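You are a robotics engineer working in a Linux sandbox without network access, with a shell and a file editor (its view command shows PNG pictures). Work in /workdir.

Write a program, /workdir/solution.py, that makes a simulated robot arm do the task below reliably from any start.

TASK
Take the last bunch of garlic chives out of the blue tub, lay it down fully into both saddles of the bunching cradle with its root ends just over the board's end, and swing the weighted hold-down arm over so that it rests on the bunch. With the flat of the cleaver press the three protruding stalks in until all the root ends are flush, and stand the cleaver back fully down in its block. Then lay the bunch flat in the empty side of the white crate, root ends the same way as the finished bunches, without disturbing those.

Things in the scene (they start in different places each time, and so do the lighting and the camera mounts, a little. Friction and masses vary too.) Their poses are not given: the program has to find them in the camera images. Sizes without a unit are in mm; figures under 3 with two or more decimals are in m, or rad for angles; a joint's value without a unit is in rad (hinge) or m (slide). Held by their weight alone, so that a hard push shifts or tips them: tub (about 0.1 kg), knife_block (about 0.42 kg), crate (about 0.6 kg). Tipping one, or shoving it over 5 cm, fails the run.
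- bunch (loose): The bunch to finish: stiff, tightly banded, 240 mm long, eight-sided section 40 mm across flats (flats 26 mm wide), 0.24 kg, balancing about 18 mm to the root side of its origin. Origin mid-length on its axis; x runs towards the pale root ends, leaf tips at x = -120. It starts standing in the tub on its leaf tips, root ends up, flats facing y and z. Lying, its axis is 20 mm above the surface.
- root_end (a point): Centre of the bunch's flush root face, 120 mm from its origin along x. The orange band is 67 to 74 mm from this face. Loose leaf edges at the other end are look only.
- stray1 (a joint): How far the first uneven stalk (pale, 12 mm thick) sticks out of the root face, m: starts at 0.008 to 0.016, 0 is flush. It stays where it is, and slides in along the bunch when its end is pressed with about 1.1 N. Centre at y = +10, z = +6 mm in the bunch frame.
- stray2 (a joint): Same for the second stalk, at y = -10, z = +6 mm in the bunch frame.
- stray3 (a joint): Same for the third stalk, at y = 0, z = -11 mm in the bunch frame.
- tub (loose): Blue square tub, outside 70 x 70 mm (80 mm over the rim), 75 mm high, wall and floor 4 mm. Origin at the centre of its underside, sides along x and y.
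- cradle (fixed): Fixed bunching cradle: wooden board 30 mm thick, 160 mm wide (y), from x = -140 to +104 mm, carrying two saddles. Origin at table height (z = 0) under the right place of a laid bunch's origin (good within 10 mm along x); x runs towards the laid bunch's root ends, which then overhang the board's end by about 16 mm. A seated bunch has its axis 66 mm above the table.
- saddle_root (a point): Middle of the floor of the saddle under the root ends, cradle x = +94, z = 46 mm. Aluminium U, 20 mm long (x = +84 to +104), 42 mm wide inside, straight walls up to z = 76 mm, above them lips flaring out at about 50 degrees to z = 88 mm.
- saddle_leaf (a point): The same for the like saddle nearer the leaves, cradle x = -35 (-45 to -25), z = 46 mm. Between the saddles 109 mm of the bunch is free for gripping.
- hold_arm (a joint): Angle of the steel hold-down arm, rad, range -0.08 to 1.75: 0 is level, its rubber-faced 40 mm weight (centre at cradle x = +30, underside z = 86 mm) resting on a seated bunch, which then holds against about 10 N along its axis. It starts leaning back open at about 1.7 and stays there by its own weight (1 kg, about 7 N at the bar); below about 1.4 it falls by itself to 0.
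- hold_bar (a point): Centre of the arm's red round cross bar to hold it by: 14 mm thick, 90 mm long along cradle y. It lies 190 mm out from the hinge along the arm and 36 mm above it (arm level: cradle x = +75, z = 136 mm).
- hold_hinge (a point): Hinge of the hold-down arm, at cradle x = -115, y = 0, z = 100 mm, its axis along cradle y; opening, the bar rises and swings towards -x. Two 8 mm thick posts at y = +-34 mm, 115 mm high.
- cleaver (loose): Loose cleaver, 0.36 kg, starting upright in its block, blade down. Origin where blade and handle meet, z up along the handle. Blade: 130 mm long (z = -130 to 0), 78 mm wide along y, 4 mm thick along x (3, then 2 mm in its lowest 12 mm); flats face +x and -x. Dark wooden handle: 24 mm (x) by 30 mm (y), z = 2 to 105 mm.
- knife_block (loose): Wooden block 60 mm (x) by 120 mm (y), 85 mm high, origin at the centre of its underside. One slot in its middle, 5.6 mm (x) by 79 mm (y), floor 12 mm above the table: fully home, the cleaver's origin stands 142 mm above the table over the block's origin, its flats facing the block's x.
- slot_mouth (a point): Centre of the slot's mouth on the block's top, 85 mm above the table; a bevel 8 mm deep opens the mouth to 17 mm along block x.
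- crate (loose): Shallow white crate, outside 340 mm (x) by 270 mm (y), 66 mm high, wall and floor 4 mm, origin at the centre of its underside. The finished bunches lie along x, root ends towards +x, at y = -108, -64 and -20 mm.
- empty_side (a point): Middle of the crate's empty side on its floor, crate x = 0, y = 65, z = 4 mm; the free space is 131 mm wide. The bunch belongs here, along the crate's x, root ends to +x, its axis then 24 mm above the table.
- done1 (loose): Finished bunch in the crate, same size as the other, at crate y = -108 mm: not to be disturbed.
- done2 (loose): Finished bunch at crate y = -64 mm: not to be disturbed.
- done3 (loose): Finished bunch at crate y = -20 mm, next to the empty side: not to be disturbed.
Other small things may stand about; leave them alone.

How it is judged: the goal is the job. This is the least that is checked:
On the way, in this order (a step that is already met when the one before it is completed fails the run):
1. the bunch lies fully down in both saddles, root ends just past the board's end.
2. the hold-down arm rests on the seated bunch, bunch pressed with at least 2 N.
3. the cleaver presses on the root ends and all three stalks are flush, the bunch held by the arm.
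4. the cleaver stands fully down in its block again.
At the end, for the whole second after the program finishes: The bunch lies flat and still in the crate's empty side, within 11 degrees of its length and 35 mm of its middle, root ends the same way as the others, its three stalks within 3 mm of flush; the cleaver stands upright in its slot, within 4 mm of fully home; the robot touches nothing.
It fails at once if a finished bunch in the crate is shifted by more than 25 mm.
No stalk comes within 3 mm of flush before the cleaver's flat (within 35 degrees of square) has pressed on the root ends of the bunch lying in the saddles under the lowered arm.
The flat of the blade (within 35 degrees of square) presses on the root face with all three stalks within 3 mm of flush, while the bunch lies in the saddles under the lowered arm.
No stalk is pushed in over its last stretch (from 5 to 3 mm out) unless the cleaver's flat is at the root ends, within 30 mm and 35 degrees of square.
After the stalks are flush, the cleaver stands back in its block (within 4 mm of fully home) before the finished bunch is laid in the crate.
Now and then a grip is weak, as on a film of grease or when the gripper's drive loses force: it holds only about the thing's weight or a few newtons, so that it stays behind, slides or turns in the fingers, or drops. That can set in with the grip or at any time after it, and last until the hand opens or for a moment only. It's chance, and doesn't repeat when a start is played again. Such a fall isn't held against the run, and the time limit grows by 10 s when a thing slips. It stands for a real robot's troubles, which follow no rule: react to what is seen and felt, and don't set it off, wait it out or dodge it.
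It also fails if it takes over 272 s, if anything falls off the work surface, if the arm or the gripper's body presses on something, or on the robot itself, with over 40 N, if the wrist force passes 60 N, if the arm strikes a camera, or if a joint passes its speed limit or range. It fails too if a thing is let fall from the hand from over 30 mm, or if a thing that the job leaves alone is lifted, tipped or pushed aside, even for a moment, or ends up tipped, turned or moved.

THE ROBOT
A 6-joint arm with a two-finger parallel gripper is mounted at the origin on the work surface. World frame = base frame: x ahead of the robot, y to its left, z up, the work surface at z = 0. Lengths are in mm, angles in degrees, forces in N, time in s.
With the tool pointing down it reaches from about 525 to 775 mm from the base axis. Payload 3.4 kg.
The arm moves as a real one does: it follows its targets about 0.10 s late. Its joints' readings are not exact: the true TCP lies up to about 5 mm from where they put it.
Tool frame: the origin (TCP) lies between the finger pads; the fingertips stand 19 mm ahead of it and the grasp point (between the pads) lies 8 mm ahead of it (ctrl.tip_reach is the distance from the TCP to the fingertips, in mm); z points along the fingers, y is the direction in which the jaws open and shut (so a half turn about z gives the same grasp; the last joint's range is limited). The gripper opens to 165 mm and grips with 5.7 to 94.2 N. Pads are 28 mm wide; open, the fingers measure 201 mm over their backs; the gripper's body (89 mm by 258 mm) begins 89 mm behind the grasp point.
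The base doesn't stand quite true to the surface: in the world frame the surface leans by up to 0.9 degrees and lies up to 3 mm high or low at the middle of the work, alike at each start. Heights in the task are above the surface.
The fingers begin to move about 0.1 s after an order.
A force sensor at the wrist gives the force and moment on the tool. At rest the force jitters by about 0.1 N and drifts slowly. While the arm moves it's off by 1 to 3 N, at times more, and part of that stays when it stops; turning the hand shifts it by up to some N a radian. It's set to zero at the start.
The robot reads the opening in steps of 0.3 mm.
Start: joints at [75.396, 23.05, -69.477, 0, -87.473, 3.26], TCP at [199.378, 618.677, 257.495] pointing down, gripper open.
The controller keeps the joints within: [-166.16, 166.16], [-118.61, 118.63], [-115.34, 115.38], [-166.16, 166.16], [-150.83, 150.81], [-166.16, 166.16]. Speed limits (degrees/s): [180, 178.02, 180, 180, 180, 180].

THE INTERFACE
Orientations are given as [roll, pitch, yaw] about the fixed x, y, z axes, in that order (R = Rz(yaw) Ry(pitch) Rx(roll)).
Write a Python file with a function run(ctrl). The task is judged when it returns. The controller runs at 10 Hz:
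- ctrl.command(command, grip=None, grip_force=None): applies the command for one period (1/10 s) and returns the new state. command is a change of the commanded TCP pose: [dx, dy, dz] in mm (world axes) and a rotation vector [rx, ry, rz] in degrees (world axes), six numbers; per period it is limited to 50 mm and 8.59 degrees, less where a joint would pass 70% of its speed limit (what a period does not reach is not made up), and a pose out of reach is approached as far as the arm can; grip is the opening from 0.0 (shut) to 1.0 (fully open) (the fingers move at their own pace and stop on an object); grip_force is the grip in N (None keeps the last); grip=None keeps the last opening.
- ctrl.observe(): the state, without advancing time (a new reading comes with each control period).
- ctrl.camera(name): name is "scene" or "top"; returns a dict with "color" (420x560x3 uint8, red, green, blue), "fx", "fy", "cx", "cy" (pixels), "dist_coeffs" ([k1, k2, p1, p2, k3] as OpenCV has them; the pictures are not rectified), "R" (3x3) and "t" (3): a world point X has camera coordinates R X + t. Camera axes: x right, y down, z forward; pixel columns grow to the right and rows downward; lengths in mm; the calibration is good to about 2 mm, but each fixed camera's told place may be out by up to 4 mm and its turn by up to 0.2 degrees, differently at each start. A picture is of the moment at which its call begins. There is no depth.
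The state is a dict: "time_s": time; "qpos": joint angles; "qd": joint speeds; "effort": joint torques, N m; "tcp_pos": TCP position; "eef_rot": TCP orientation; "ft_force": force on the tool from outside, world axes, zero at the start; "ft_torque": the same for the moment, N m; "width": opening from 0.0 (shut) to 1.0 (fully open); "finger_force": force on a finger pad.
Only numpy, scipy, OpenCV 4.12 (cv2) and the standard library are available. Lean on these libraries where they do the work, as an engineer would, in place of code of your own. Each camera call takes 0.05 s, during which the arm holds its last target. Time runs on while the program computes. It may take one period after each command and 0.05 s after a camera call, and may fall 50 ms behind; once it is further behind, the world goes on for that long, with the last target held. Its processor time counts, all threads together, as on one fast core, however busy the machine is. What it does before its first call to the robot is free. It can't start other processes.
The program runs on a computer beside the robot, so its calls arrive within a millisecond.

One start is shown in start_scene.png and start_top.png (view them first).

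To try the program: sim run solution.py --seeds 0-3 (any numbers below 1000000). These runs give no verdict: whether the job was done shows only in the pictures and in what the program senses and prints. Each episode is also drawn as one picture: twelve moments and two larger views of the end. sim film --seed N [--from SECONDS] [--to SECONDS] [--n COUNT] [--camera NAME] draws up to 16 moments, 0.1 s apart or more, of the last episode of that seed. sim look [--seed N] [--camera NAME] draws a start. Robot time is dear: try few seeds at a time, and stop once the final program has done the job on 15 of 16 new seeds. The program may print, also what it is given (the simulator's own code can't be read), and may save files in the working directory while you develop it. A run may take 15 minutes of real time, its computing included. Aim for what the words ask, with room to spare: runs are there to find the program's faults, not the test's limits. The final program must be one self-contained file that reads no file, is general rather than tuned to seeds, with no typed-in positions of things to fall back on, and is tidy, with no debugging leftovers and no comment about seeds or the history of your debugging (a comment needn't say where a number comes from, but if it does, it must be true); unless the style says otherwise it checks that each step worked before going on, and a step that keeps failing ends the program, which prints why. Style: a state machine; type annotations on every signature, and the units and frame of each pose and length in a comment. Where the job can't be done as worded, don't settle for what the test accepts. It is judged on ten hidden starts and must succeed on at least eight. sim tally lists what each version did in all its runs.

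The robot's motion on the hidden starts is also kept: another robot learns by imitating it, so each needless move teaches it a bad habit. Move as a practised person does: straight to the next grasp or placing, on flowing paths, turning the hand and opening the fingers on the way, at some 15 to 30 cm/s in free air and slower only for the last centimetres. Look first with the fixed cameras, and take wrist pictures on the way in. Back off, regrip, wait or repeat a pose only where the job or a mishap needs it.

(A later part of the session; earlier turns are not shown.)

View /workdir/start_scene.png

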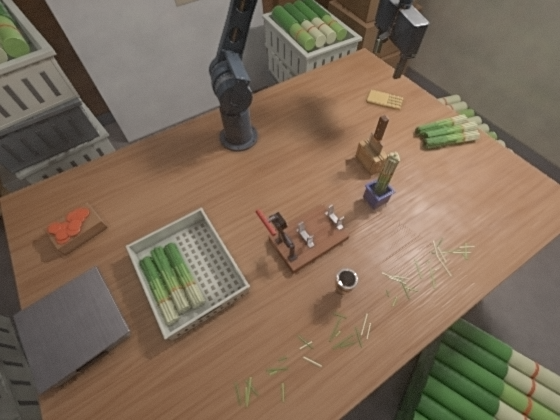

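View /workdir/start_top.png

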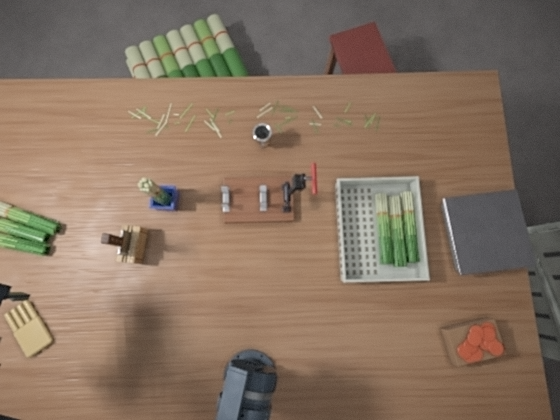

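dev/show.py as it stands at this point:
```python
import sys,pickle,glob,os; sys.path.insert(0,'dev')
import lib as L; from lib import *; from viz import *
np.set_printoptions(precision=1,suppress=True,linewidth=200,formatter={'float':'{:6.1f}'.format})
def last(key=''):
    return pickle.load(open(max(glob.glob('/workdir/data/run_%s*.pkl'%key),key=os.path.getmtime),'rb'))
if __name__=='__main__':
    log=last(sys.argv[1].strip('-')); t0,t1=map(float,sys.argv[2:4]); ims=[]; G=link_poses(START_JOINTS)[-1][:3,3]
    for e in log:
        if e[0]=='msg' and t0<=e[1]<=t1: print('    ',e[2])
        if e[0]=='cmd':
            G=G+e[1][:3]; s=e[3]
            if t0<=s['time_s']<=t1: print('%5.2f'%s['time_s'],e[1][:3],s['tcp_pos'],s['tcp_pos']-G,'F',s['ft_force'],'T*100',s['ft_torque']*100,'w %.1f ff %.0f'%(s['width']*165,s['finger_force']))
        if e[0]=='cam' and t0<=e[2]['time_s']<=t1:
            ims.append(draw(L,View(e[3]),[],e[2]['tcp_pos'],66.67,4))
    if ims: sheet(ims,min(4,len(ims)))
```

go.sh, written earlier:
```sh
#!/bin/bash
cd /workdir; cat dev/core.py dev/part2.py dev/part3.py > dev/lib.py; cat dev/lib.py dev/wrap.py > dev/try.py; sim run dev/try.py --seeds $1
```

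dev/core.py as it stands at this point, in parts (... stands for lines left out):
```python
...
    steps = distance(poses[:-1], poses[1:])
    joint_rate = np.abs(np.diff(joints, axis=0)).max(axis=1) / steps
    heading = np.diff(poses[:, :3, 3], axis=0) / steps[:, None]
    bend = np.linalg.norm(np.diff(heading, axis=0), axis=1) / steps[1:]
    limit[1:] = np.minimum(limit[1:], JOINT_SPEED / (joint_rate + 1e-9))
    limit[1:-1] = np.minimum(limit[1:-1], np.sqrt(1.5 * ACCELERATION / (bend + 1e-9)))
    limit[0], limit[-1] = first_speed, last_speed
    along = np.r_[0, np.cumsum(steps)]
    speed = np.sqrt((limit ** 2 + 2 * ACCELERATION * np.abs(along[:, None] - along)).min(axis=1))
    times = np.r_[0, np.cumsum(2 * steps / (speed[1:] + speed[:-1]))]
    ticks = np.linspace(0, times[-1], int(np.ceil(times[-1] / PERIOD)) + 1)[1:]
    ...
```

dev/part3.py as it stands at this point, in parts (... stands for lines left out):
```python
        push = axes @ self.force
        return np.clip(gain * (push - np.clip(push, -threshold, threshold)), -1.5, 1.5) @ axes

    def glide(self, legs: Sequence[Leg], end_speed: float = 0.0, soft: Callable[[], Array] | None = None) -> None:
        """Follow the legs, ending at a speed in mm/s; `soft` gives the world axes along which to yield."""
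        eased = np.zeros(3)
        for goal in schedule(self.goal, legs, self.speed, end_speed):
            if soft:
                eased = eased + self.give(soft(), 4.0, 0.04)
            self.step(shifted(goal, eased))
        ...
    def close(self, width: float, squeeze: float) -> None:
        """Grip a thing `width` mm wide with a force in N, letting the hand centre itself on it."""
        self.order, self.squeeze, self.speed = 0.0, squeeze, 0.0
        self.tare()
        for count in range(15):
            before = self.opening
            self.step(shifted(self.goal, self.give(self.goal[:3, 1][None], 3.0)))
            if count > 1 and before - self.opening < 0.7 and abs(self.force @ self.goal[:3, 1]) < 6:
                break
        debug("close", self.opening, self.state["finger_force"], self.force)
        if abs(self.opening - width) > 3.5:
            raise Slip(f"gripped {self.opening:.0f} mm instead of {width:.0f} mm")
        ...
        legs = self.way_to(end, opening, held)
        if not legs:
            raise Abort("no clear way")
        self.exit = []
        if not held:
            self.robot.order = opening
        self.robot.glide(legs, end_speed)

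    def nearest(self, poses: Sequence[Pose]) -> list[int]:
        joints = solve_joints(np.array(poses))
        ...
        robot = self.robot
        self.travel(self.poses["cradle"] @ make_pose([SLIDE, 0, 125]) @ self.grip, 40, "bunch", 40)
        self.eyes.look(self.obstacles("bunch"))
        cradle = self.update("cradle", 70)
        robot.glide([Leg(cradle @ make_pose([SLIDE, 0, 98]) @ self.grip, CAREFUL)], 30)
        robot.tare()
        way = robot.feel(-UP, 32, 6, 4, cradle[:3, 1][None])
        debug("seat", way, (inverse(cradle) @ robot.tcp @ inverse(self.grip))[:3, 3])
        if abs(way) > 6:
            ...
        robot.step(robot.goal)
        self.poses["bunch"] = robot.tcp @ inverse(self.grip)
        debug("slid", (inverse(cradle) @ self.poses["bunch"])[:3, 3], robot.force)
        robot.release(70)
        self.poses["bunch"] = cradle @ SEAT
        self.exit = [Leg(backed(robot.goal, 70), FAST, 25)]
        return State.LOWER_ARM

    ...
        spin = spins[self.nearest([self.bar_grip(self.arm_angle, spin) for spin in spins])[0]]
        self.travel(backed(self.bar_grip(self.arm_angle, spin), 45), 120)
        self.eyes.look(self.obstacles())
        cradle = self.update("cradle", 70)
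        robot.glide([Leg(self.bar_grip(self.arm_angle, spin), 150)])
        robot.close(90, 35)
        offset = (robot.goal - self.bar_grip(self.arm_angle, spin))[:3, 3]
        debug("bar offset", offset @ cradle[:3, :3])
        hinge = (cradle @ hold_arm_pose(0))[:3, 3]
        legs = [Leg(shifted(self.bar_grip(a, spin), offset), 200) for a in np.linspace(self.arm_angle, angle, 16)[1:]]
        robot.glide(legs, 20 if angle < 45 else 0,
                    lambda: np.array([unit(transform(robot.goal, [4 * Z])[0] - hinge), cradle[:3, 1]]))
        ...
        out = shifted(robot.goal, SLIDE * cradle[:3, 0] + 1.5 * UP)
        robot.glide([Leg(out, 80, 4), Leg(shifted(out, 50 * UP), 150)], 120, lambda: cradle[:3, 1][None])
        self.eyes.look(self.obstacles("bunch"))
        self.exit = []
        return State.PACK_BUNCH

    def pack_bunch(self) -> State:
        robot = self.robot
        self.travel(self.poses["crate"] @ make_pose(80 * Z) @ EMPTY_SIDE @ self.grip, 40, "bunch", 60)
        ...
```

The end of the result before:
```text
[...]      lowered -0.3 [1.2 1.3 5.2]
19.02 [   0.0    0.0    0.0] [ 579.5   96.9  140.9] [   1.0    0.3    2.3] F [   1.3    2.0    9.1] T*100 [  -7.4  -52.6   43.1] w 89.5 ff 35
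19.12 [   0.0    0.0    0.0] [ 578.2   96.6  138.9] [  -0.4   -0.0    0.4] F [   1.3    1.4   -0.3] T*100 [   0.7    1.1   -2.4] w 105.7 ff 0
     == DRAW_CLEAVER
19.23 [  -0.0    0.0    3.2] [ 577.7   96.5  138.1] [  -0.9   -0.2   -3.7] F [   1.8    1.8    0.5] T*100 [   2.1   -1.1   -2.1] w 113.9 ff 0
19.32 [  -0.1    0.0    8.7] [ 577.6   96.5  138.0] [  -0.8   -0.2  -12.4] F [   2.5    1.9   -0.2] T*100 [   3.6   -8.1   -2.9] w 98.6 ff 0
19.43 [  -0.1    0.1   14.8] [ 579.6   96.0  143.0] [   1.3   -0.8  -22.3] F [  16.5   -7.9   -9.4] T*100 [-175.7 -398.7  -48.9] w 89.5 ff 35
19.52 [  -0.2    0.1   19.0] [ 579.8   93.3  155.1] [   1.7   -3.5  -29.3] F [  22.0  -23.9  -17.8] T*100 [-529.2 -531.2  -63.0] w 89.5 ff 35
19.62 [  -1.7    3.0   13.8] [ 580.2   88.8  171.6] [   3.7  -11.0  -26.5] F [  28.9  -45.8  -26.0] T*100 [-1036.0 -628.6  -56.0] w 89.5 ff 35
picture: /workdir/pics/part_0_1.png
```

```bash
cd /workdir; python3 - <<'E'
s=open('dev/core.py').read()
s=s.replace("bend = np.linalg.norm(np.diff(heading, axis=0), axis=1) / steps[1:]","bend = np.linalg.norm(np.diff(heading, axis=0), axis=1) / np.maximum(steps[1:], steps[:-1]).clip(2)")
s=s.replace("    speed = np.sqrt((limit ** 2","    limit = np.minimum(limit, np.sqrt(last_speed ** 2 + ACCELERATION * (along[-1] - along)))  # a soft arrival\n    speed = np.sqrt((limit ** 2")
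open('dev/core.py','w').write(s)
s=open('dev/part3.py').read()
s=s.replace('''        self.exit = []
        if not held:
            self.robot.order = opening
        self.robot.glide(legs, end_speed)
''','''        clear = np.linalg.norm((self.exit[-1].goal - self.robot.goal)[:3, 3]) if self.exit else 0.0
        self.exit = []
        self.robot.glide(legs, end_speed, opening=None if held else (opening, clear))
''')
s=s.replace('''soft: Callable[[], Array] | None = None) -> None:''','''soft: Callable[[], Array] | None = None,
              opening: tuple[float, float] | None = None) -> None:''')
s=s.replace('''        eased = np.zeros(3)
        for goal in schedule(self.goal, legs, self.speed, end_speed):
''','''        eased, start = np.zeros(3), self.tcp
        for goal in schedule(self.goal, legs, self.speed, end_speed):
            if opening and np.linalg.norm((self.tcp - start)[:3, 3]) >= 0.9 * opening[1]:
                self.order = opening[0]
''')
s=s.replace('''            self.step(shifted(self.goal, self.give(self.goal[:3, 1][None], 3.0)))
            if count > 1 and before - self.opening < 0.7 and abs(self.force @ self.goal[:3, 1]) < 6:
                break
''','''            pulled = (self.tcp - self.goal)[:3, 3] @ jaws if self.state["finger_force"] > 2 else 0.0
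            self.step(shifted(self.goal, pulled * jaws))
            if count > 1 and before - self.opening < 0.7:
                break
''').replace('''        self.tare()
        for count in range(15):''','''        self.tare()
        jaws = self.goal[:3, 1]
        for count in range(15):''')
a=s.index('        way = robot.feel(-UP, 32');b=s.index('        robot.release(70)')
s=s[:a]+'''        way = robot.feel(-UP, 26, 4, 4, cradle[:3, 1][None])
        debug("seat", way, (inverse(cradle) @ robot.tcp @ inverse(self.grip))[:3, 3])
        if way < -4:
            raise Abort("not seated")
        slid = shifted(robot.goal, -SLIDE * cradle[:3, 0] + ((robot.tcp - robot.goal)[:3, 3] @ UP + (1 if way < 3 else -0.5)) * UP)
        robot.glide([Leg(slid, 70)], soft=lambda: cradle[:3, 1:3].T)
        way = robot.feel(-UP, 2, 5, 2, NO_AXES)
        self.poses["bunch"] = robot.tcp @ inverse(self.grip)
        debug("slid", way, (inverse(cradle) @ self.poses["bunch"])[:3, 3], robot.force)
'''+s[b:]
s=s.replace('''        self.poses["bunch"] = cradle @ SEAT
''','''        along, across, _ = (inverse(cradle) @ self.poses["bunch"])[:3, 3]
        self.poses["cradle"] = cradle @ make_pose(across * Y)
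        self.poses["bunch"] = self.poses["cradle"] @ make_pose(along * X) @ SEAT
''')
s=s.replace('''        cradle = self.update("cradle", 70)
        robot.glide([Leg(self.bar''','''        cradle = self.poses["cradle"]
        robot.glide([Leg(self.bar''').replace("offset = (robot.goal - self.bar_grip","offset = (robot.tcp - self.bar_grip").replace("offset), 200)","offset), 170)")
s=s.replace('''        debug("bar offset", offset @ cradle[:3, :3])''','''        debug("bar offset", offset @ cradle[:3, :3], (inverse(self.eyes.corrected(self.sightings["cradle"], 70)) @ cradle)[:3, 3])''')
open('dev/part3.py','w').write(s)
E
dev/go.sh 1
```

```text
seed 1: ran (55.67 s, 1.67 s of it while the program computed)
  peaks (forces smoothed over 0.04 s; joint_speed as a share of its limit): {'wrist_N': 24.2, 'joint_speed': 0.34}
  printed:
      0.0 == SURVEY
      0.0 == FETCH_BUNCH
      6.2 close 39.8 44.9 [-0.7 -0.1  0.3]
      6.8 == SEAT_BUNCH
     11.7 seat 4.3 [25.3  3.4 67.6]
     12.3 slid 1.3 [ 5.4  3.5 66.1] [-1.6  4.6 12.8]
     12.5 == LOWER_ARM
     16.0 close 89.5 35.0 [-10.3   1.8  11.5]
     16.0 bar offset [-0.1  1.5 -1.2] [-0.   3.4  0. ]
     18.4 swung [ 0.8 -0.4  3.9] [ 6.3 -5.5 -3.4]
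     19.7 lowered 4.3 [3.1 2.8 3.2]
     19.9 == DRAW_CLEAVER
     23.9 close 23.6 79.7 [ 0.2 -0.3  1.7]
     25.2 == PRESS_STALKS
     30.3 pressed -0.1 [9.1 1.6 0.3]
     30.5 pressed [ 8.9  1.1 -0.3]
     30.5 == SHEATHE_CLEAVER
     35.4 entry 0.2 [0.4 0.2 0.5]
     36.7 home 0.0 [ 0.2 -1.6  6.2]
     36.9 == RAISE_ARM
     40.9 close 89.5 35.0 [0.5 1.5 3.3]
     40.9 bar offset [ 0.2 -0.7 -0. ] [0.  3.3 0. ]
     43.3 swung [2.7 1.  4.3] [-0.8 -4.6  5.7]
     43.5 == UNSEAT_BUNCH
     46.9 close 39.8 44.9 [ 0.8 -0.2 -0.2]
     47.7 == PACK_BUNCH
     53.0 packed -0.3
    log 68751
seed 1 drawn, picture: /workdir/pics/film_28_1.png
1 run
```

View /workdir/pics/film_28_1.png

```bash
cd /workdir; python3 dev/show.py - 11.2 12.6 | cut -c1-150;python3 dev/show.py - 18 20 | cut -c1-150; python3 dev/show.py - 23.3 37.2 | cut -c1-150 | awk '$1<25.5 || ($1>28 && $1<31.2) || $1>33.8'; python3 dev/show.py - 15 56 >/dev/null
```

View /workdir/pics/za.png

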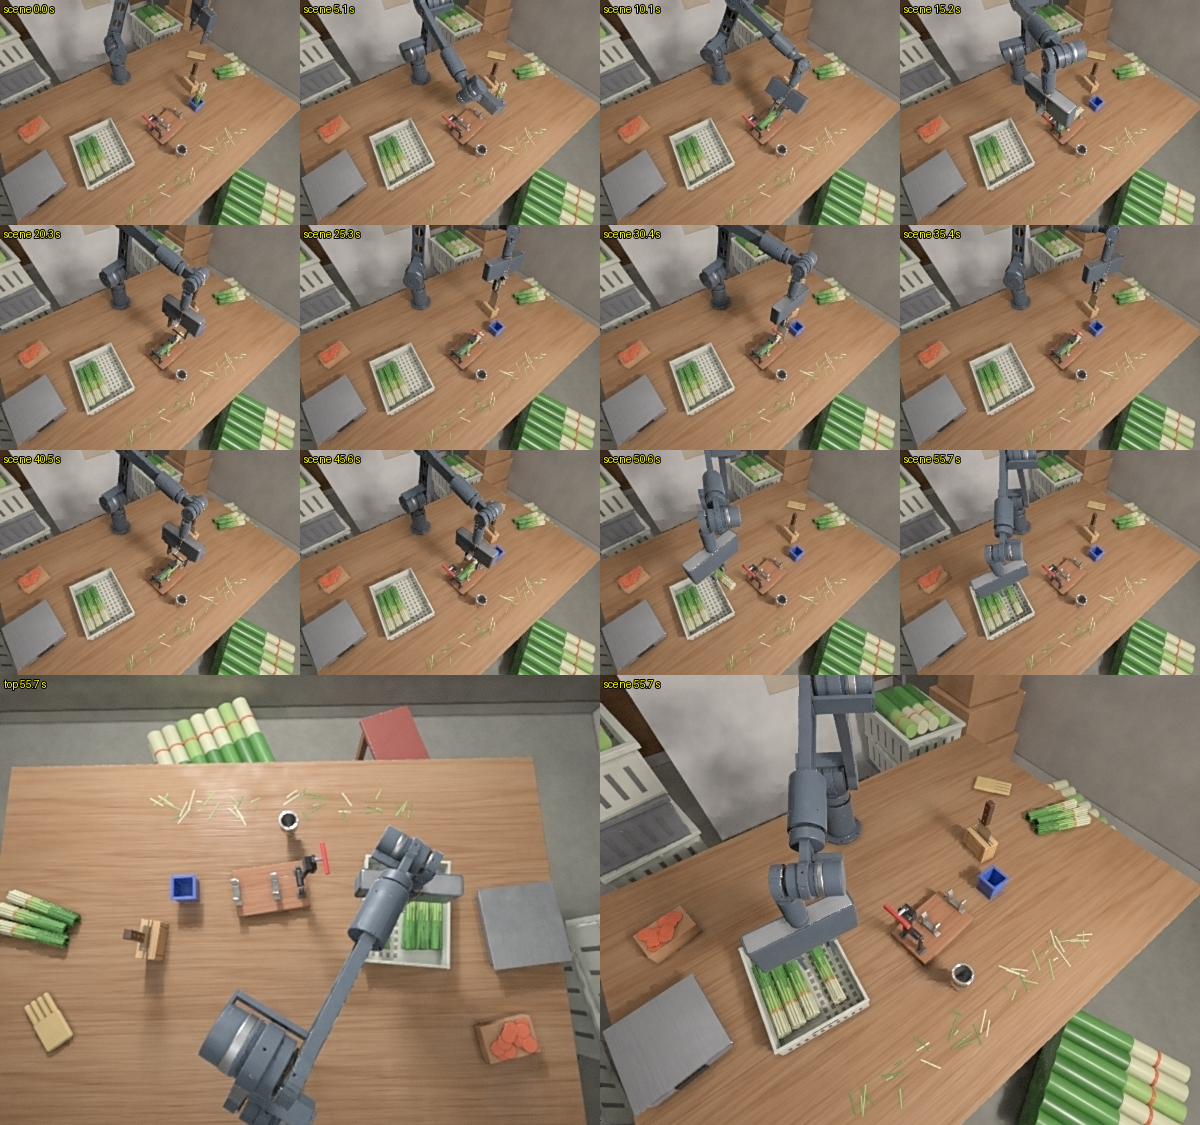

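```text
11.29 [  -0.2   -0.0   -1.0] [ 583.5   68.8   80.9] [   0.7   -0.6    1.1] F [  -1.5    4.2   -1.3] T*100 [  90.1   64.5  -59.8] w 39.8 ff 45
11.39 [  -0.1   -0.0   -1.0] [ 583.5   68.8   79.9] [   0.7   -0.6    1.1] F [  -0.6    4.3   -1.6] T*100 [  95.7   50.9  -44.5] w 39.8 ff 45
11.49 [  -0.0   -0.0   -1.0] [ 583.5   68.7   78.9] [   0.7   -0.6    1.1] F [  -0.1    4.3   -1.7] T*100 [ 100.2   39.7  -30.0] w 39.8 ff 45
11.59 [   0.0   -0.0   -1.0] [ 583.5   68.8   77.9] [   0.7   -0.6    1.1] F [   0.1    4.5   -1.7] T*100 [ 104.0   30.2  -18.4] w 39.8 ff 45
11.69 [   0.0   -0.0   -1.0] [ 583.4   68.8   76.9] [   0.6   -0.6    1.1] F [   0.6    4.5   -2.0] T*100 [ 107.8   21.4   -7.7] w 39.8 ff 45
     seat 4.3 [25.3  3.4 67.6]
11.79 [   0.4   -2.8    0.1] [ 583.4   68.6   76.3] [   0.2    2.1    0.4] F [  -0.3    5.6    2.4] T*100 [  96.8   33.0  -28.9] w 39.8 ff 45
11.89 [   0.8   -5.7    0.2] [ 583.5   68.0   75.9] [  -0.5    7.1   -0.2] F [  -2.9    8.5   11.9] T*100 [  80.2   61.1  -76.3] w 39.8 ff 45
11.99 [   0.9   -6.4    0.6] [ 584.0   63.5   75.3] [  -0.9    9.0   -1.3] F [  -4.6    9.8   19.7] T*100 [  16.3   73.7 -114.9] w 39.8 ff 45
12.09 [   0.8   -5.8    0.9] [ 584.8   57.7   75.3] [  -0.8    9.0   -2.1] F [  -4.2   10.2   18.2] T*100 [  26.8   69.3 -115.2] w 39.8 ff 45
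12.19 [   0.4   -3.1    0.7] [ 585.6   52.4   75.4] [  -0.5    6.8   -2.8] F [  -2.7    9.4   14.5] T*100 [  61.4   37.7  -87.5] w 39.8 ff 45
12.29 [   0.3   -2.0    0.5] [ 586.0   49.0   75.4] [  -0.3    5.4   -3.3] F [  -0.5    8.7   11.2] T*100 [  90.1   13.0  -66.8] w 39.8 ff 45
     slid 1.3 [ 5.4  3.5 66.1] [-1.6  4.6 12.8]
12.39 [   0.0    0.0    0.0] [ 586.3   47.1   75.4] [  -0.0    3.5   -3.3] F [   0.6    8.2    9.2] T*100 [ 102.2   -4.0  -53.9] w 39.8 ff 45
12.49 [   0.0    0.0    0.0] [ 585.4   45.8   74.5] [  -0.9    2.2   -4.2] F [   0.8    4.9    1.4] T*100 [  77.4   10.4    1.0] w 56.0 ff 0
     == LOWER_ARM
12.59 [  -0.3    1.8    2.7] [ 585.3   45.2   75.2] [  -0.7   -0.3   -6.3] F [   1.5    5.1    1.1] T*100 [  75.0    9.8    1.3] w 68.4 ff 0
18.09 [  -0.4    3.9  -10.9] [ 580.8   83.7  182.7] [   2.7   -7.8   13.4] F [   6.0    7.7   -2.5] T*100 [ 112.3  -87.5  -16.4] w 89.5 ff 35
18.19 [  -0.2    2.5   -8.5] [ 580.3   88.0  171.8] [   2.4   -6.0   11.0] F [   5.6    9.8   -1.9] T*100 [ 144.8  -81.5  -14.8] w 89.5 ff 35
18.29 [  -0.1    1.7   -5.8] [ 580.1   90.8  163.3] [   2.3   -4.9    8.2] F [   5.2   10.1   -3.1] T*100 [ 152.2  -81.1  -10.7] w 89.5 ff 35
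18.39 [  -0.1    1.0   -3.2] [ 579.9   92.5  157.4] [   2.2   -4.2    5.6] F [   5.9    8.9   -3.6] T*100 [ 131.0  -91.9   -5.0] w 89.5 ff 35
     swung [ 0.8 -0.4  3.9] [ 6.3 -5.5 -3.4]
18.49 [  -0.1    0.8   -2.2] [ 579.9   93.4  153.9] [   2.2   -4.1    4.2] F [   5.2    7.6   -3.4] T*100 [  97.0  -95.7    3.1] w 89.5 ff 35
18.59 [  -0.1    0.5   -1.3] [ 579.8   94.0  151.7] [   2.2   -4.0    3.3] F [   5.9    6.3   -4.3] T*100 [  65.3 -101.2   10.7] w 89.5 ff 35
18.69 [  -0.0    0.3   -1.0] [ 579.7   94.4  150.3] [   2.2   -4.0    2.9] F [   6.5    5.0   -4.1] T*100 [  45.8 -104.0   16.4] w 89.5 ff 35
18.79 [  -0.0    0.2   -1.0] [ 579.7   94.6  149.3] [   2.2   -4.0    2.9] F [   6.1    5.2   -4.2] T*100 [  42.9 -100.3   19.3] w 89.5 ff 35
18.89 [  -0.0    0.2   -1.0] [ 579.7   94.8  148.3] [   2.2   -4.0    2.9] F [   6.0    5.2   -3.9] T*100 [  47.7  -95.8   19.0] w 89.5 ff 35
18.99 [  -0.0    0.2   -1.0] [ 579.7   95.0  147.3] [   2.2   -4.0    2.9] F [   6.2    5.4   -4.2] T*100 [  48.0  -94.6   17.2] w 89.5 ff 35
19.09 [  -0.0    0.2   -1.0] [ 579.7   95.2  146.4] [   2.2   -4.0    2.9] F [   6.1    5.0   -4.3] T*100 [  46.2  -95.0   16.6] w 89.5 ff 35
19.19 [  -0.0    0.2   -1.0] [ 579.7   95.4  145.4] [   2.3   -3.9    2.9] F [   6.1    5.1   -4.2] T*100 [  45.5  -95.3   16.1] w 89.5 ff 35
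19.29 [  -0.0    0.2   -1.0] [ 579.7   95.6  144.4] [   2.3   -4.0    2.9] F [   6.4    5.2   -4.5] T*100 [  45.5  -95.2   15.7] w 89.5 ff 35
19.39 [  -0.0    0.2   -1.0] [ 579.6   95.8  143.4] [   2.3   -4.0    2.9] F [   6.4    4.9   -4.4] T*100 [  44.1  -96.8   14.4] w 89.5 ff 35
19.49 [  -0.0    0.2   -1.0] [ 579.6   96.0  142.4] [   2.3   -3.9    2.9] F [   6.2    5.0   -4.2] T*100 [  42.4  -96.6   13.7] w 89.5 ff 35
19.59 [  -0.0    0.2   -1.0] [ 579.6   96.2  141.5] [   2.3   -4.0    2.9] F [   6.1    4.8   -4.4] T*100 [  42.5  -96.0   13.7] w 89.5 ff 35
19.69 [  -0.0    0.2   -1.0] [ 579.6   96.3  140.5] [   2.3   -4.0    2.9] F [   4.4    4.7    3.0] T*100 [  41.8  -78.7   12.3] w 89.5 ff 35
     lowered 4.3 [3.1 2.8 3.2]
19.79 [   0.0    0.0    0.0] [ 579.6   96.4  140.5] [   2.3   -3.9    2.9] F [   4.7   -6.6    6.2] T*100 [-211.4  -86.6   32.1] w 89.5 ff 35
19.89 [   0.0    0.0    0.0] [ 578.4   97.9  139.1] [   1.1   -2.5    1.5] F [   1.6    1.9    0.2] T*100 [  -0.9   -0.2   -2.0] w 105.7 ff 0
     == DRAW_CLEAVER
19.99 [  -0.0    0.0    3.2] [ 577.7   99.5  138.2] [   0.4   -0.8   -2.6] F [   1.4    1.8    0.0] T*100 [   1.5    0.6   -2.8] w 113.9 ff 0
23.39 [   0.1   -0.2   -3.1] [ 424.2  386.8  195.2] [  -0.6    0.5    3.1] F [   0.2    8.3   -0.3] T*100 [   3.8    2.4  -13.5] w 60.1 ff 0
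23.49 [   0.1   -0.1   -2.2] [ 424.7  386.2  191.9] [  -0.2    0.1    2.1] F [   0.5    7.9   -0.3] T*100 [   4.2    2.5  -13.1] w 60.1 ff 0
23.59 [   0.0    0.0    0.0] [ 425.0  386.0  190.2] [   0.1   -0.1    0.4] F [   0.3    8.4    0.1] T*100 [   4.0    2.5  -13.6] w 60.1 ff 0
23.69 [   0.0    0.0    0.0] [ 425.1  385.9  190.0] [   0.2   -0.2    0.1] F [   0.5    8.5    0.1] T*100 [   4.2    2.4  -14.0] w 43.7 ff 0
23.79 [   0.0    0.0    0.0] [ 425.2  386.0  190.0] [   0.3   -0.1    0.1] F [   0.0    7.7    2.9] T*100 [ -29.9   -0.0  -16.1] w 23.6 ff 80
23.89 [  -0.0   -0.0    0.0] [ 425.2  386.0  190.0] [   0.4   -0.0    0.1] F [   0.8    7.6    1.4] T*100 [ -25.1   -1.6  -14.6] w 23.6 ff 80
     close 23.6 79.7 [ 0.2 -0.3  1.7]
23.99 [   0.0    0.0    0.0] [ 425.2  386.0  190.0] [   0.4   -0.0    0.1] F [   0.7    7.7    1.4] T*100 [ -25.3   -2.1  -14.1] w 23.6 ff 80
24.09 [  -0.0    0.0    3.1] [ 425.2  386.0  190.0] [   0.4   -0.0   -3.0] F [   0.8    7.7    1.5] T*100 [ -26.1   -1.2  -14.3] w 23.6 ff 80
24.19 [  -0.1    0.0    6.0] [ 425.2  386.0  190.0] [   0.4   -0.1   -9.1] F [   1.6    8.4    0.9] T*100 [  -3.3  -23.2  -13.2] w 23.6 ff 80
24.29 [  -0.1    0.0    6.7] [ 423.7  384.5  192.1] [  -1.0   -1.6  -13.6] F [   1.2    8.5   -4.3] T*100 [  21.7  -14.2  -13.5] w 23.6 ff 80
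24.39 [  -0.1    0.0    6.7] [ 423.6  384.3  198.5] [  -1.0   -1.8  -14.0] F [   0.3    7.9   -4.4] T*100 [   5.7    0.2  -14.1] w 23.6 ff 80
24.49 [  -0.1    0.0    6.7] [ 424.1  384.9  207.6] [  -0.5   -1.2  -11.5] F [   0.3    8.9   -4.0] T*100 [  12.7   45.7  -14.4] w 23.6 ff 80
24.59 [  -0.1    0.0    6.7] [ 424.5  385.2  216.7] [  -0.0   -1.0   -9.1] F [  -0.5    7.5   -4.0] T*100 [ -16.5   27.9  -14.0] w 23.6 ff 80
24.69 [  -0.1    0.0    6.7] [ 424.6  385.4  224.8] [   0.2   -0.8   -7.7] F [  -0.3    8.1   -4.3] T*100 [ -20.0   32.8  -14.6] w 23.6 ff 80
24.79 [  -0.1    0.0    6.7] [ 424.8  385.5  232.2] [   0.4   -0.7   -6.9] F [   0.1    7.9   -4.4] T*100 [ -18.2   34.9  -13.4] w 23.6 ff 80
24.89 [  -0.1    0.0    6.7] [ 424.8  385.6  239.3] [   0.6   -0.7   -6.6] F [  -0.3    7.9   -4.2] T*100 [ -13.9   38.0  -13.6] w 23.6 ff 80
24.99 [  -0.1    0.0    6.7] [ 424.9  385.7  246.1] [   0.7   -0.6   -6.4] F [   0.0    8.3   -4.4] T*100 [   9.3   44.7  -13.3] w 23.6 ff 80
25.09 [  -0.1    0.0    6.7] [ 424.9  385.7  253.0] [   0.8   -0.6   -6.2] F [   0.1    8.5   -3.4] T*100 [   8.2   42.2  -13.7] w 23.6 ff 80
25.19 [  -0.1    0.0    6.7] [ 424.9  385.6  259.7] [   0.8   -0.7   -6.2] F [  -0.1    8.2   -3.8] T*100 [   8.5   40.8  -13.3] w 23.6 ff 80
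     fix top [423.6 386.1 379.7] [-3.7  2.1] 3.8 46
     fix scene [423.6 386.1 383. ] [0.5 0.2] 2.7 87
     == PRESS_STALKS
25.39 [  -0.1    0.0    9.9] [ 425.0  385.8  268.1] [   1.0   -0.6   -7.7] F [   0.0    8.5   -4.7] T*100 [   6.0    0.9  -12.8] w 23.6 ff 80
25.49 [   0.4   -0.7   13.6] [ 424.3  385.0  275.9] [  -0.1   -0.7  -13.5] F [   0.5    7.8   -5.2] T*100 [   1.3    4.3  -13.2] w 23.6 ff 80
28.09 [   2.3   -3.2   -5.1] [ 561.7  188.7  290.3] [  -2.3    4.3   17.9] F [  -4.5   -0.4   -2.8] T*100 [  -1.3    1.4   -2.1] w 23.6 ff 80
28.19 [   1.4   -2.0   -5.5] [ 564.1  185.5  285.3] [  -1.3    3.2   18.4] F [  -5.6   -0.5   -3.4] T*100 [  -2.3    3.9   -1.2] w 23.6 ff 80
28.29 [   0.6   -0.8   -4.8] [ 566.1  183.7  278.4] [   0.1    2.2   16.4] F [  -4.9   -1.3   -2.9] T*100 [  -4.9   -1.8   -2.2] w 23.6 ff 80
     fix top [563.4 183.9 398.4] [-3.5  1.4] 3.4 50
     fix scene [563.9 183.5 393.8] [1.3 0.4] 2.7 89
28.49 [   0.1   -0.3   -6.7] [ 565.9  182.0  264.4] [  -0.2    0.8    9.0] F [  -5.0   -0.6   -2.5] T*100 [  -1.8    7.3   -1.9] w 23.6 ff 80
28.59 [   0.2   -0.5  -11.1] [ 566.6  181.7  256.9] [   0.3    0.9   12.6] F [  -5.5   -0.5   -2.2] T*100 [   1.4    1.5   -1.7] w 23.6 ff 80
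28.69 [   0.2   -0.5  -11.6] [ 566.6  181.1  245.1] [   0.1    0.8   12.3] F [  -5.7   -0.6   -3.4] T*100 [   0.3    2.5   -1.7] w 23.6 ff 80
28.79 [   0.2   -0.5  -11.0] [ 566.3  180.2  232.4] [  -0.3    0.4   10.7] F [  -5.3   -0.1   -3.1] T*100 [  -0.6    4.1   -3.2] w 23.6 ff 80
28.89 [   0.3   -1.3   -8.0] [ 566.3  179.5  221.2] [  -0.6    1.0    7.5] F [  -5.5   -0.6   -3.4] T*100 [   2.1    4.1   -2.0] w 23.6 ff 80
28.99 [   0.6   -4.6   -1.6] [ 566.3  177.7  213.5] [  -1.2    3.9    1.4] F [  -5.6    0.2   -4.2] T*100 [   8.0    3.6   -2.0] w 23.6 ff 80
29.09 [   0.5   -3.4    0.0] [ 566.9  173.9  211.0] [  -1.1    3.4   -1.1] F [  -5.6   -0.6   -4.0] T*100 [  -0.8    3.8   -1.7] w 23.6 ff 80
29.19 [   0.4   -3.0    0.0] [ 567.8  170.2  210.4] [  -0.6    2.7   -1.7] F [  -5.9   -0.3   -3.6] T*100 [  -1.0    1.8   -2.3] w 23.6 ff 80
29.29 [   0.4   -3.0    0.0] [ 568.4  167.1  209.9] [  -0.4    2.6   -2.3] F [  -5.9   -0.6   -3.5] T*100 [   0.4    1.6   -1.8] w 23.6 ff 80
29.39 [   0.4   -3.0    0.0] [ 568.7  164.2  209.1] [  -0.5    2.7   -3.0] F [  -5.8    1.5   -3.2] T*100 [  54.7    9.8   -0.6] w 23.6 ff 80
29.49 [   0.4   -3.0    0.0] [ 569.1  161.4  208.7] [  -0.6    2.8   -3.4] F [  -5.6    1.1   -3.9] T*100 [  47.0    2.7    0.1] w 23.6 ff 80
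29.59 [   0.4   -3.0    0.0] [ 569.1  159.3  209.6] [  -0.9    3.7   -2.6] F [  -5.8    3.4   -4.4] T*100 [ 134.0   25.8   -2.9] w 23.6 ff 80
29.69 [   0.3   -2.0    0.0] [ 569.5  156.7  210.7] [  -0.8    3.1   -1.4] F [  -6.2    3.2   -4.5] T*100 [ 128.2   30.7   -3.2] w 23.6 ff 80
29.79 [   0.2   -1.2    0.0] [ 569.9  154.5  211.5] [  -0.6    2.1   -0.7] F [  -6.6    3.0   -4.4] T*100 [ 124.7   31.0   -2.4] w 23.6 ff 80
29.89 [   0.1   -1.0    0.0] [ 570.1  153.2  211.8] [  -0.5    1.7   -0.3] F [  -6.1    2.9   -4.2] T*100 [ 123.0   29.4   -2.7] w 23.6 ff 80
29.99 [   0.1   -1.0    0.0] [ 570.2  152.1  212.0] [  -0.5    1.7   -0.2] F [  -6.2    3.2   -4.3] T*100 [ 123.9   27.9   -1.6] w 23.6 ff 80
30.09 [   0.1   -1.0    0.0] [ 570.4  151.1  212.0] [  -0.6    1.7   -0.2] F [  -6.3    3.1   -4.3] T*100 [ 124.4   25.5   -2.1] w 23.6 ff 80
30.19 [   0.1   -1.0    0.0] [ 570.5  150.2  212.1] [  -0.5    1.7   -0.1] F [  -7.6    4.8   -4.4] T*100 [ 192.5   53.8   -4.5] w 23.6 ff 80
30.29 [   0.1   -1.0    0.0] [ 570.8  149.7  212.1] [  -0.4    2.2   -0.1] F [  -8.4    8.2   -3.8] T*100 [ 318.4  106.7  -10.1] w 23.6 ff 80
     pressed -0.1 [9.1 1.6 0.3]
30.39 [   0.0    0.0    0.0] [ 570.9  149.2  212.0] [  -0.3    1.7   -0.2] F [  -8.0    7.9   -4.2] T*100 [ 301.4   90.3  -11.4] w 23.6 ff 80
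30.49 [   0.0    0.0    0.0] [ 571.0  149.1  212.1] [  -0.2    1.6   -0.1] F [  -7.8    8.0   -4.4] T*100 [ 306.0   90.8  -12.2] w 23.6 ff 80
     pressed [ 8.9  1.1 -0.3]
     == SHEATHE_CLEAVER
30.59 [  -0.4    3.0   -0.0] [ 571.0  149.1  212.1] [   0.2   -1.4   -0.1] F [  -7.9    8.0   -4.2] T*100 [ 306.7   91.1  -11.6] w 23.6 ff 80
30.69 [  -1.2    8.8    0.1] [ 570.9  149.3  212.1] [   1.3  -10.0   -0.2] F [  -7.2    4.8   -4.2] T*100 [ 212.9   65.5   -5.6] w 23.6 ff 80
30.79 [  -1.4    9.9    4.8] [ 569.6  154.3  212.1] [   1.4  -14.9   -5.0] F [  -6.7   -2.3   -3.6] T*100 [ -16.9   12.0   -3.1] w 23.6 ff 80
30.89 [  -0.6    3.7   12.4] [ 569.0  164.5  217.0] [   1.5   -8.4  -12.5] F [  -5.6    0.4   -3.8] T*100 [  13.7   -3.1   -1.8] w 23.6 ff 80
30.99 [  -0.4    1.5   18.6] [ 567.3  170.8  229.0] [   0.2   -3.6  -19.1] F [  -5.4   -0.8   -4.6] T*100 [   7.5    8.6   -1.5] w 23.6 ff 80
31.09 [  -0.7    1.6   16.9] [ 567.4  173.9  244.9] [   0.9   -2.2  -20.2] F [  -4.8    0.1   -4.0] T*100 [   2.5   -0.2   -1.8] w 23.6 ff 80
31.19 [  -2.3    3.3    8.9] [ 567.1  176.2  260.9] [   2.8   -3.2  -13.0] F [  -4.9   -0.2   -2.5] T*100 [  -3.6   -3.1   -2.7] w 23.6 ff 80
33.89 [  -0.5    0.9   -4.8] [ 425.2  385.8  301.5] [   0.9   -0.6   13.5] F [   0.4    8.1   -2.7] T*100 [   5.8    4.2  -12.8] w 23.6 ff 80
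     fix top [423.2 385.2 421.5] [-3.5  2.3] 3.5 46
     fix scene [423.  385.9 417.6] [0.5 0.3] 2.9 88
34.09 [   0.1   -0.0   -5.1] [ 424.4  386.1  289.9] [   0.1   -0.3    7.0] F [   0.0    8.1   -3.0] T*100 [   1.6    4.6  -13.4] w 23.6 ff 80
34.19 [   0.1   -0.0   -5.7] [ 424.7  386.4  284.5] [   0.3    0.0    7.3] F [   0.0    8.0   -3.4] T*100 [   4.8    1.6  -13.4] w 23.6 ff 80
34.29 [   0.1   -0.0   -5.5] [ 424.5  386.2  277.8] [   0.1   -0.1    6.1] F [   0.1    7.9   -3.5] T*100 [   3.3    2.6  -12.7] w 23.6 ff 80
34.39 [   0.0   -0.0   -3.8] [ 424.3  386.1  271.9] [  -0.1   -0.2    3.9] F [   0.1    8.2   -4.0] T*100 [   4.1    3.0  -13.6] w 23.6 ff 80
34.49 [   0.0   -0.0   -3.0] [ 424.3  386.1  267.7] [  -0.2   -0.2    2.7] F [   0.4    8.5   -3.5] T*100 [   3.9    3.5  -12.7] w 23.6 ff 80
34.59 [   0.0   -0.0   -3.0] [ 424.4  386.2  264.8] [  -0.1   -0.1    2.8] F [   0.4    8.2   -3.3] T*100 [   3.9    2.7  -12.7] w 23.6 ff 80
34.69 [   0.0   -0.0   -3.0] [ 424.5  386.3  261.9] [  -0.0    0.0    2.9] F [   0.3    8.2   -3.2] T*100 [   3.6    3.1  -12.9] w 23.6 ff 80
34.79 [   0.0   -0.0   -3.0] [ 424.5  386.3  258.9] [  -0.0    0.1    2.9] F [   0.3    8.1   -3.3] T*100 [   3.4    2.8  -13.5] w 23.6 ff 80
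34.89 [   0.0   -0.0   -2.0] [ 424.5  386.3  256.0] [  -0.1    0.0    2.0] F [   0.6    7.9   -3.9] T*100 [   4.0    3.0  -13.5] w 23.6 ff 80
34.99 [   0.0   -0.0   -1.2] [ 424.5  386.3  253.9] [  -0.1   -0.0    1.1] F [   0.4    7.9   -3.3] T*100 [   3.6    3.3  -13.4] w 23.6 ff 80
35.09 [   0.0   -0.0   -1.0] [ 424.5  386.3  252.7] [  -0.1    0.0    0.9] F [   0.5    8.3   -3.3] T*100 [   3.9    2.5  -13.0] w 23.6 ff 80
35.19 [   0.0   -0.0   -1.0] [ 424.5  386.3  251.8] [  -0.1    0.1    1.0] F [   0.4    8.2   -3.4] T*100 [   0.6    3.3  -13.6] w 23.6 ff 80
35.29 [   0.0   -0.0   -1.0] [ 424.5  386.4  250.8] [  -0.1    0.1    1.0] F [   0.4    8.2   -3.5] T*100 [  -1.4    3.4  -14.2] w 23.6 ff 80
35.39 [   0.0   -0.0   -1.0] [ 424.5  386.4  249.8] [  -0.1    0.1    1.0] F [   0.5    8.4   -3.5] T*100 [  -1.3    3.8  -13.8] w 23.6 ff 80
     entry 0.2 [0.4 0.2 0.5]
35.49 [   0.0   -0.0   -4.3] [ 424.6  386.2  248.5] [  -0.1   -0.1    4.0] F [  -0.0    7.0   -1.9] T*100 [ -29.8   12.2  -15.0] w 23.6 ff 80
35.59 [   0.1   -0.0   -8.3] [ 424.8  386.2  244.0] [   0.1    0.0    7.9] F [  -0.3    7.3   -2.2] T*100 [ -37.2   23.9  -13.6] w 23.6 ff 80
35.69 [   0.1   -0.0   -9.0] [ 424.9  386.3  235.9] [   0.0    0.1    8.8] F [   0.5    7.3   -2.2] T*100 [ -35.8    9.1  -15.5] w 23.6 ff 80
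35.79 [   0.1   -0.0   -9.0] [ 424.9  386.3  226.4] [  -0.1    0.1    8.3] F [   0.5    7.8   -3.1] T*100 [ -10.4    5.0  -14.8] w 23.6 ff 80
35.89 [   0.1   -0.0   -9.0] [ 424.8  386.3  217.2] [  -0.2    0.2    8.1] F [  -0.0    8.1   -3.0] T*100 [  -6.0    4.8  -14.1] w 23.6 ff 80
35.99 [   0.1   -0.0   -7.5] [ 424.8  386.3  208.5] [  -0.3    0.2    6.9] F [  -0.1    7.9   -2.9] T*100 [  -1.5    3.9  -14.1] w 23.6 ff 80
36.09 [   0.0   -0.0   -4.7] [ 424.8  386.2  201.3] [  -0.4    0.2    4.4] F [   0.1    8.4   -4.3] T*100 [   4.5    2.6  -13.7] w 23.6 ff 80
36.19 [   0.0   -0.0   -2.9] [ 424.8  386.2  196.5] [  -0.4    0.2    2.5] F [  -0.0    8.3   -3.6] T*100 [   4.5    3.4  -12.8] w 23.6 ff 80
36.29 [   0.0   -0.0   -1.2] [ 424.8  386.3  193.9] [  -0.4    0.2    1.1] F [   0.5    8.4   -3.4] T*100 [  -5.9    4.2  -14.3] w 23.6 ff 80
36.39 [   0.0   -0.0   -1.0] [ 424.8  386.3  192.7] [  -0.4    0.2    0.9] F [   0.6    7.2   -3.1] T*100 [ -22.9    5.8  -15.6] w 23.6 ff 80
36.49 [   0.0   -0.0   -1.0] [ 424.9  386.3  191.9] [  -0.3    0.3    1.1] F [   0.4    7.4   -3.1] T*100 [ -29.6    8.0  -16.6] w 23.6 ff 80
36.59 [   0.0   -0.0   -1.0] [ 424.9  386.4  190.9] [  -0.3    0.3    1.1] F [   0.1    7.2   -3.4] T*100 [ -35.1    7.5  -15.9] w 23.6 ff 80
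36.69 [   0.0   -0.0   -1.0] [ 424.9  386.4  190.0] [  -0.3    0.4    1.2] F [   0.3    6.6    2.2] T*100 [ -56.6   19.9  -16.8] w 23.6 ff 80
     home 0.0 [ 0.2 -1.6  6.2]
36.79 [   0.0    0.0    0.0] [ 425.0  386.4  190.0] [  -0.2    0.4    1.2] F [  -0.8    5.6    4.7] T*100 [ -93.2   47.5  -18.1] w 23.6 ff 80
36.89 [   0.0    0.0    0.0] [ 425.6  387.1  189.7] [   0.4    1.1    0.9] F [   0.3    8.1    0.2] T*100 [   4.2    1.8  -11.9] w 39.8 ff 0
     == RAISE_ARM
36.99 [  -0.0    0.0    3.3] [ 425.5  387.0  189.6] [   0.3    1.0   -2.5] F [   0.4    8.2    0.4] T*100 [   4.8    2.6  -13.2] w 57.1 ff 0
37.09 [  -0.1    0.0    8.2] [ 425.4  386.9  189.6] [   0.3    0.8  -10.7] F [   0.9    8.6   -0.0] T*100 [  10.7   -3.2  -12.0] w 59.6 ff 0
37.19 [  -0.2    0.1   14.3] [ 423.3  384.6  193.8] [  -1.7   -1.5  -20.7] F [   0.2    8.4   -1.2] T*100 [   1.9    5.0  -12.8] w 59.8 ff 0
```

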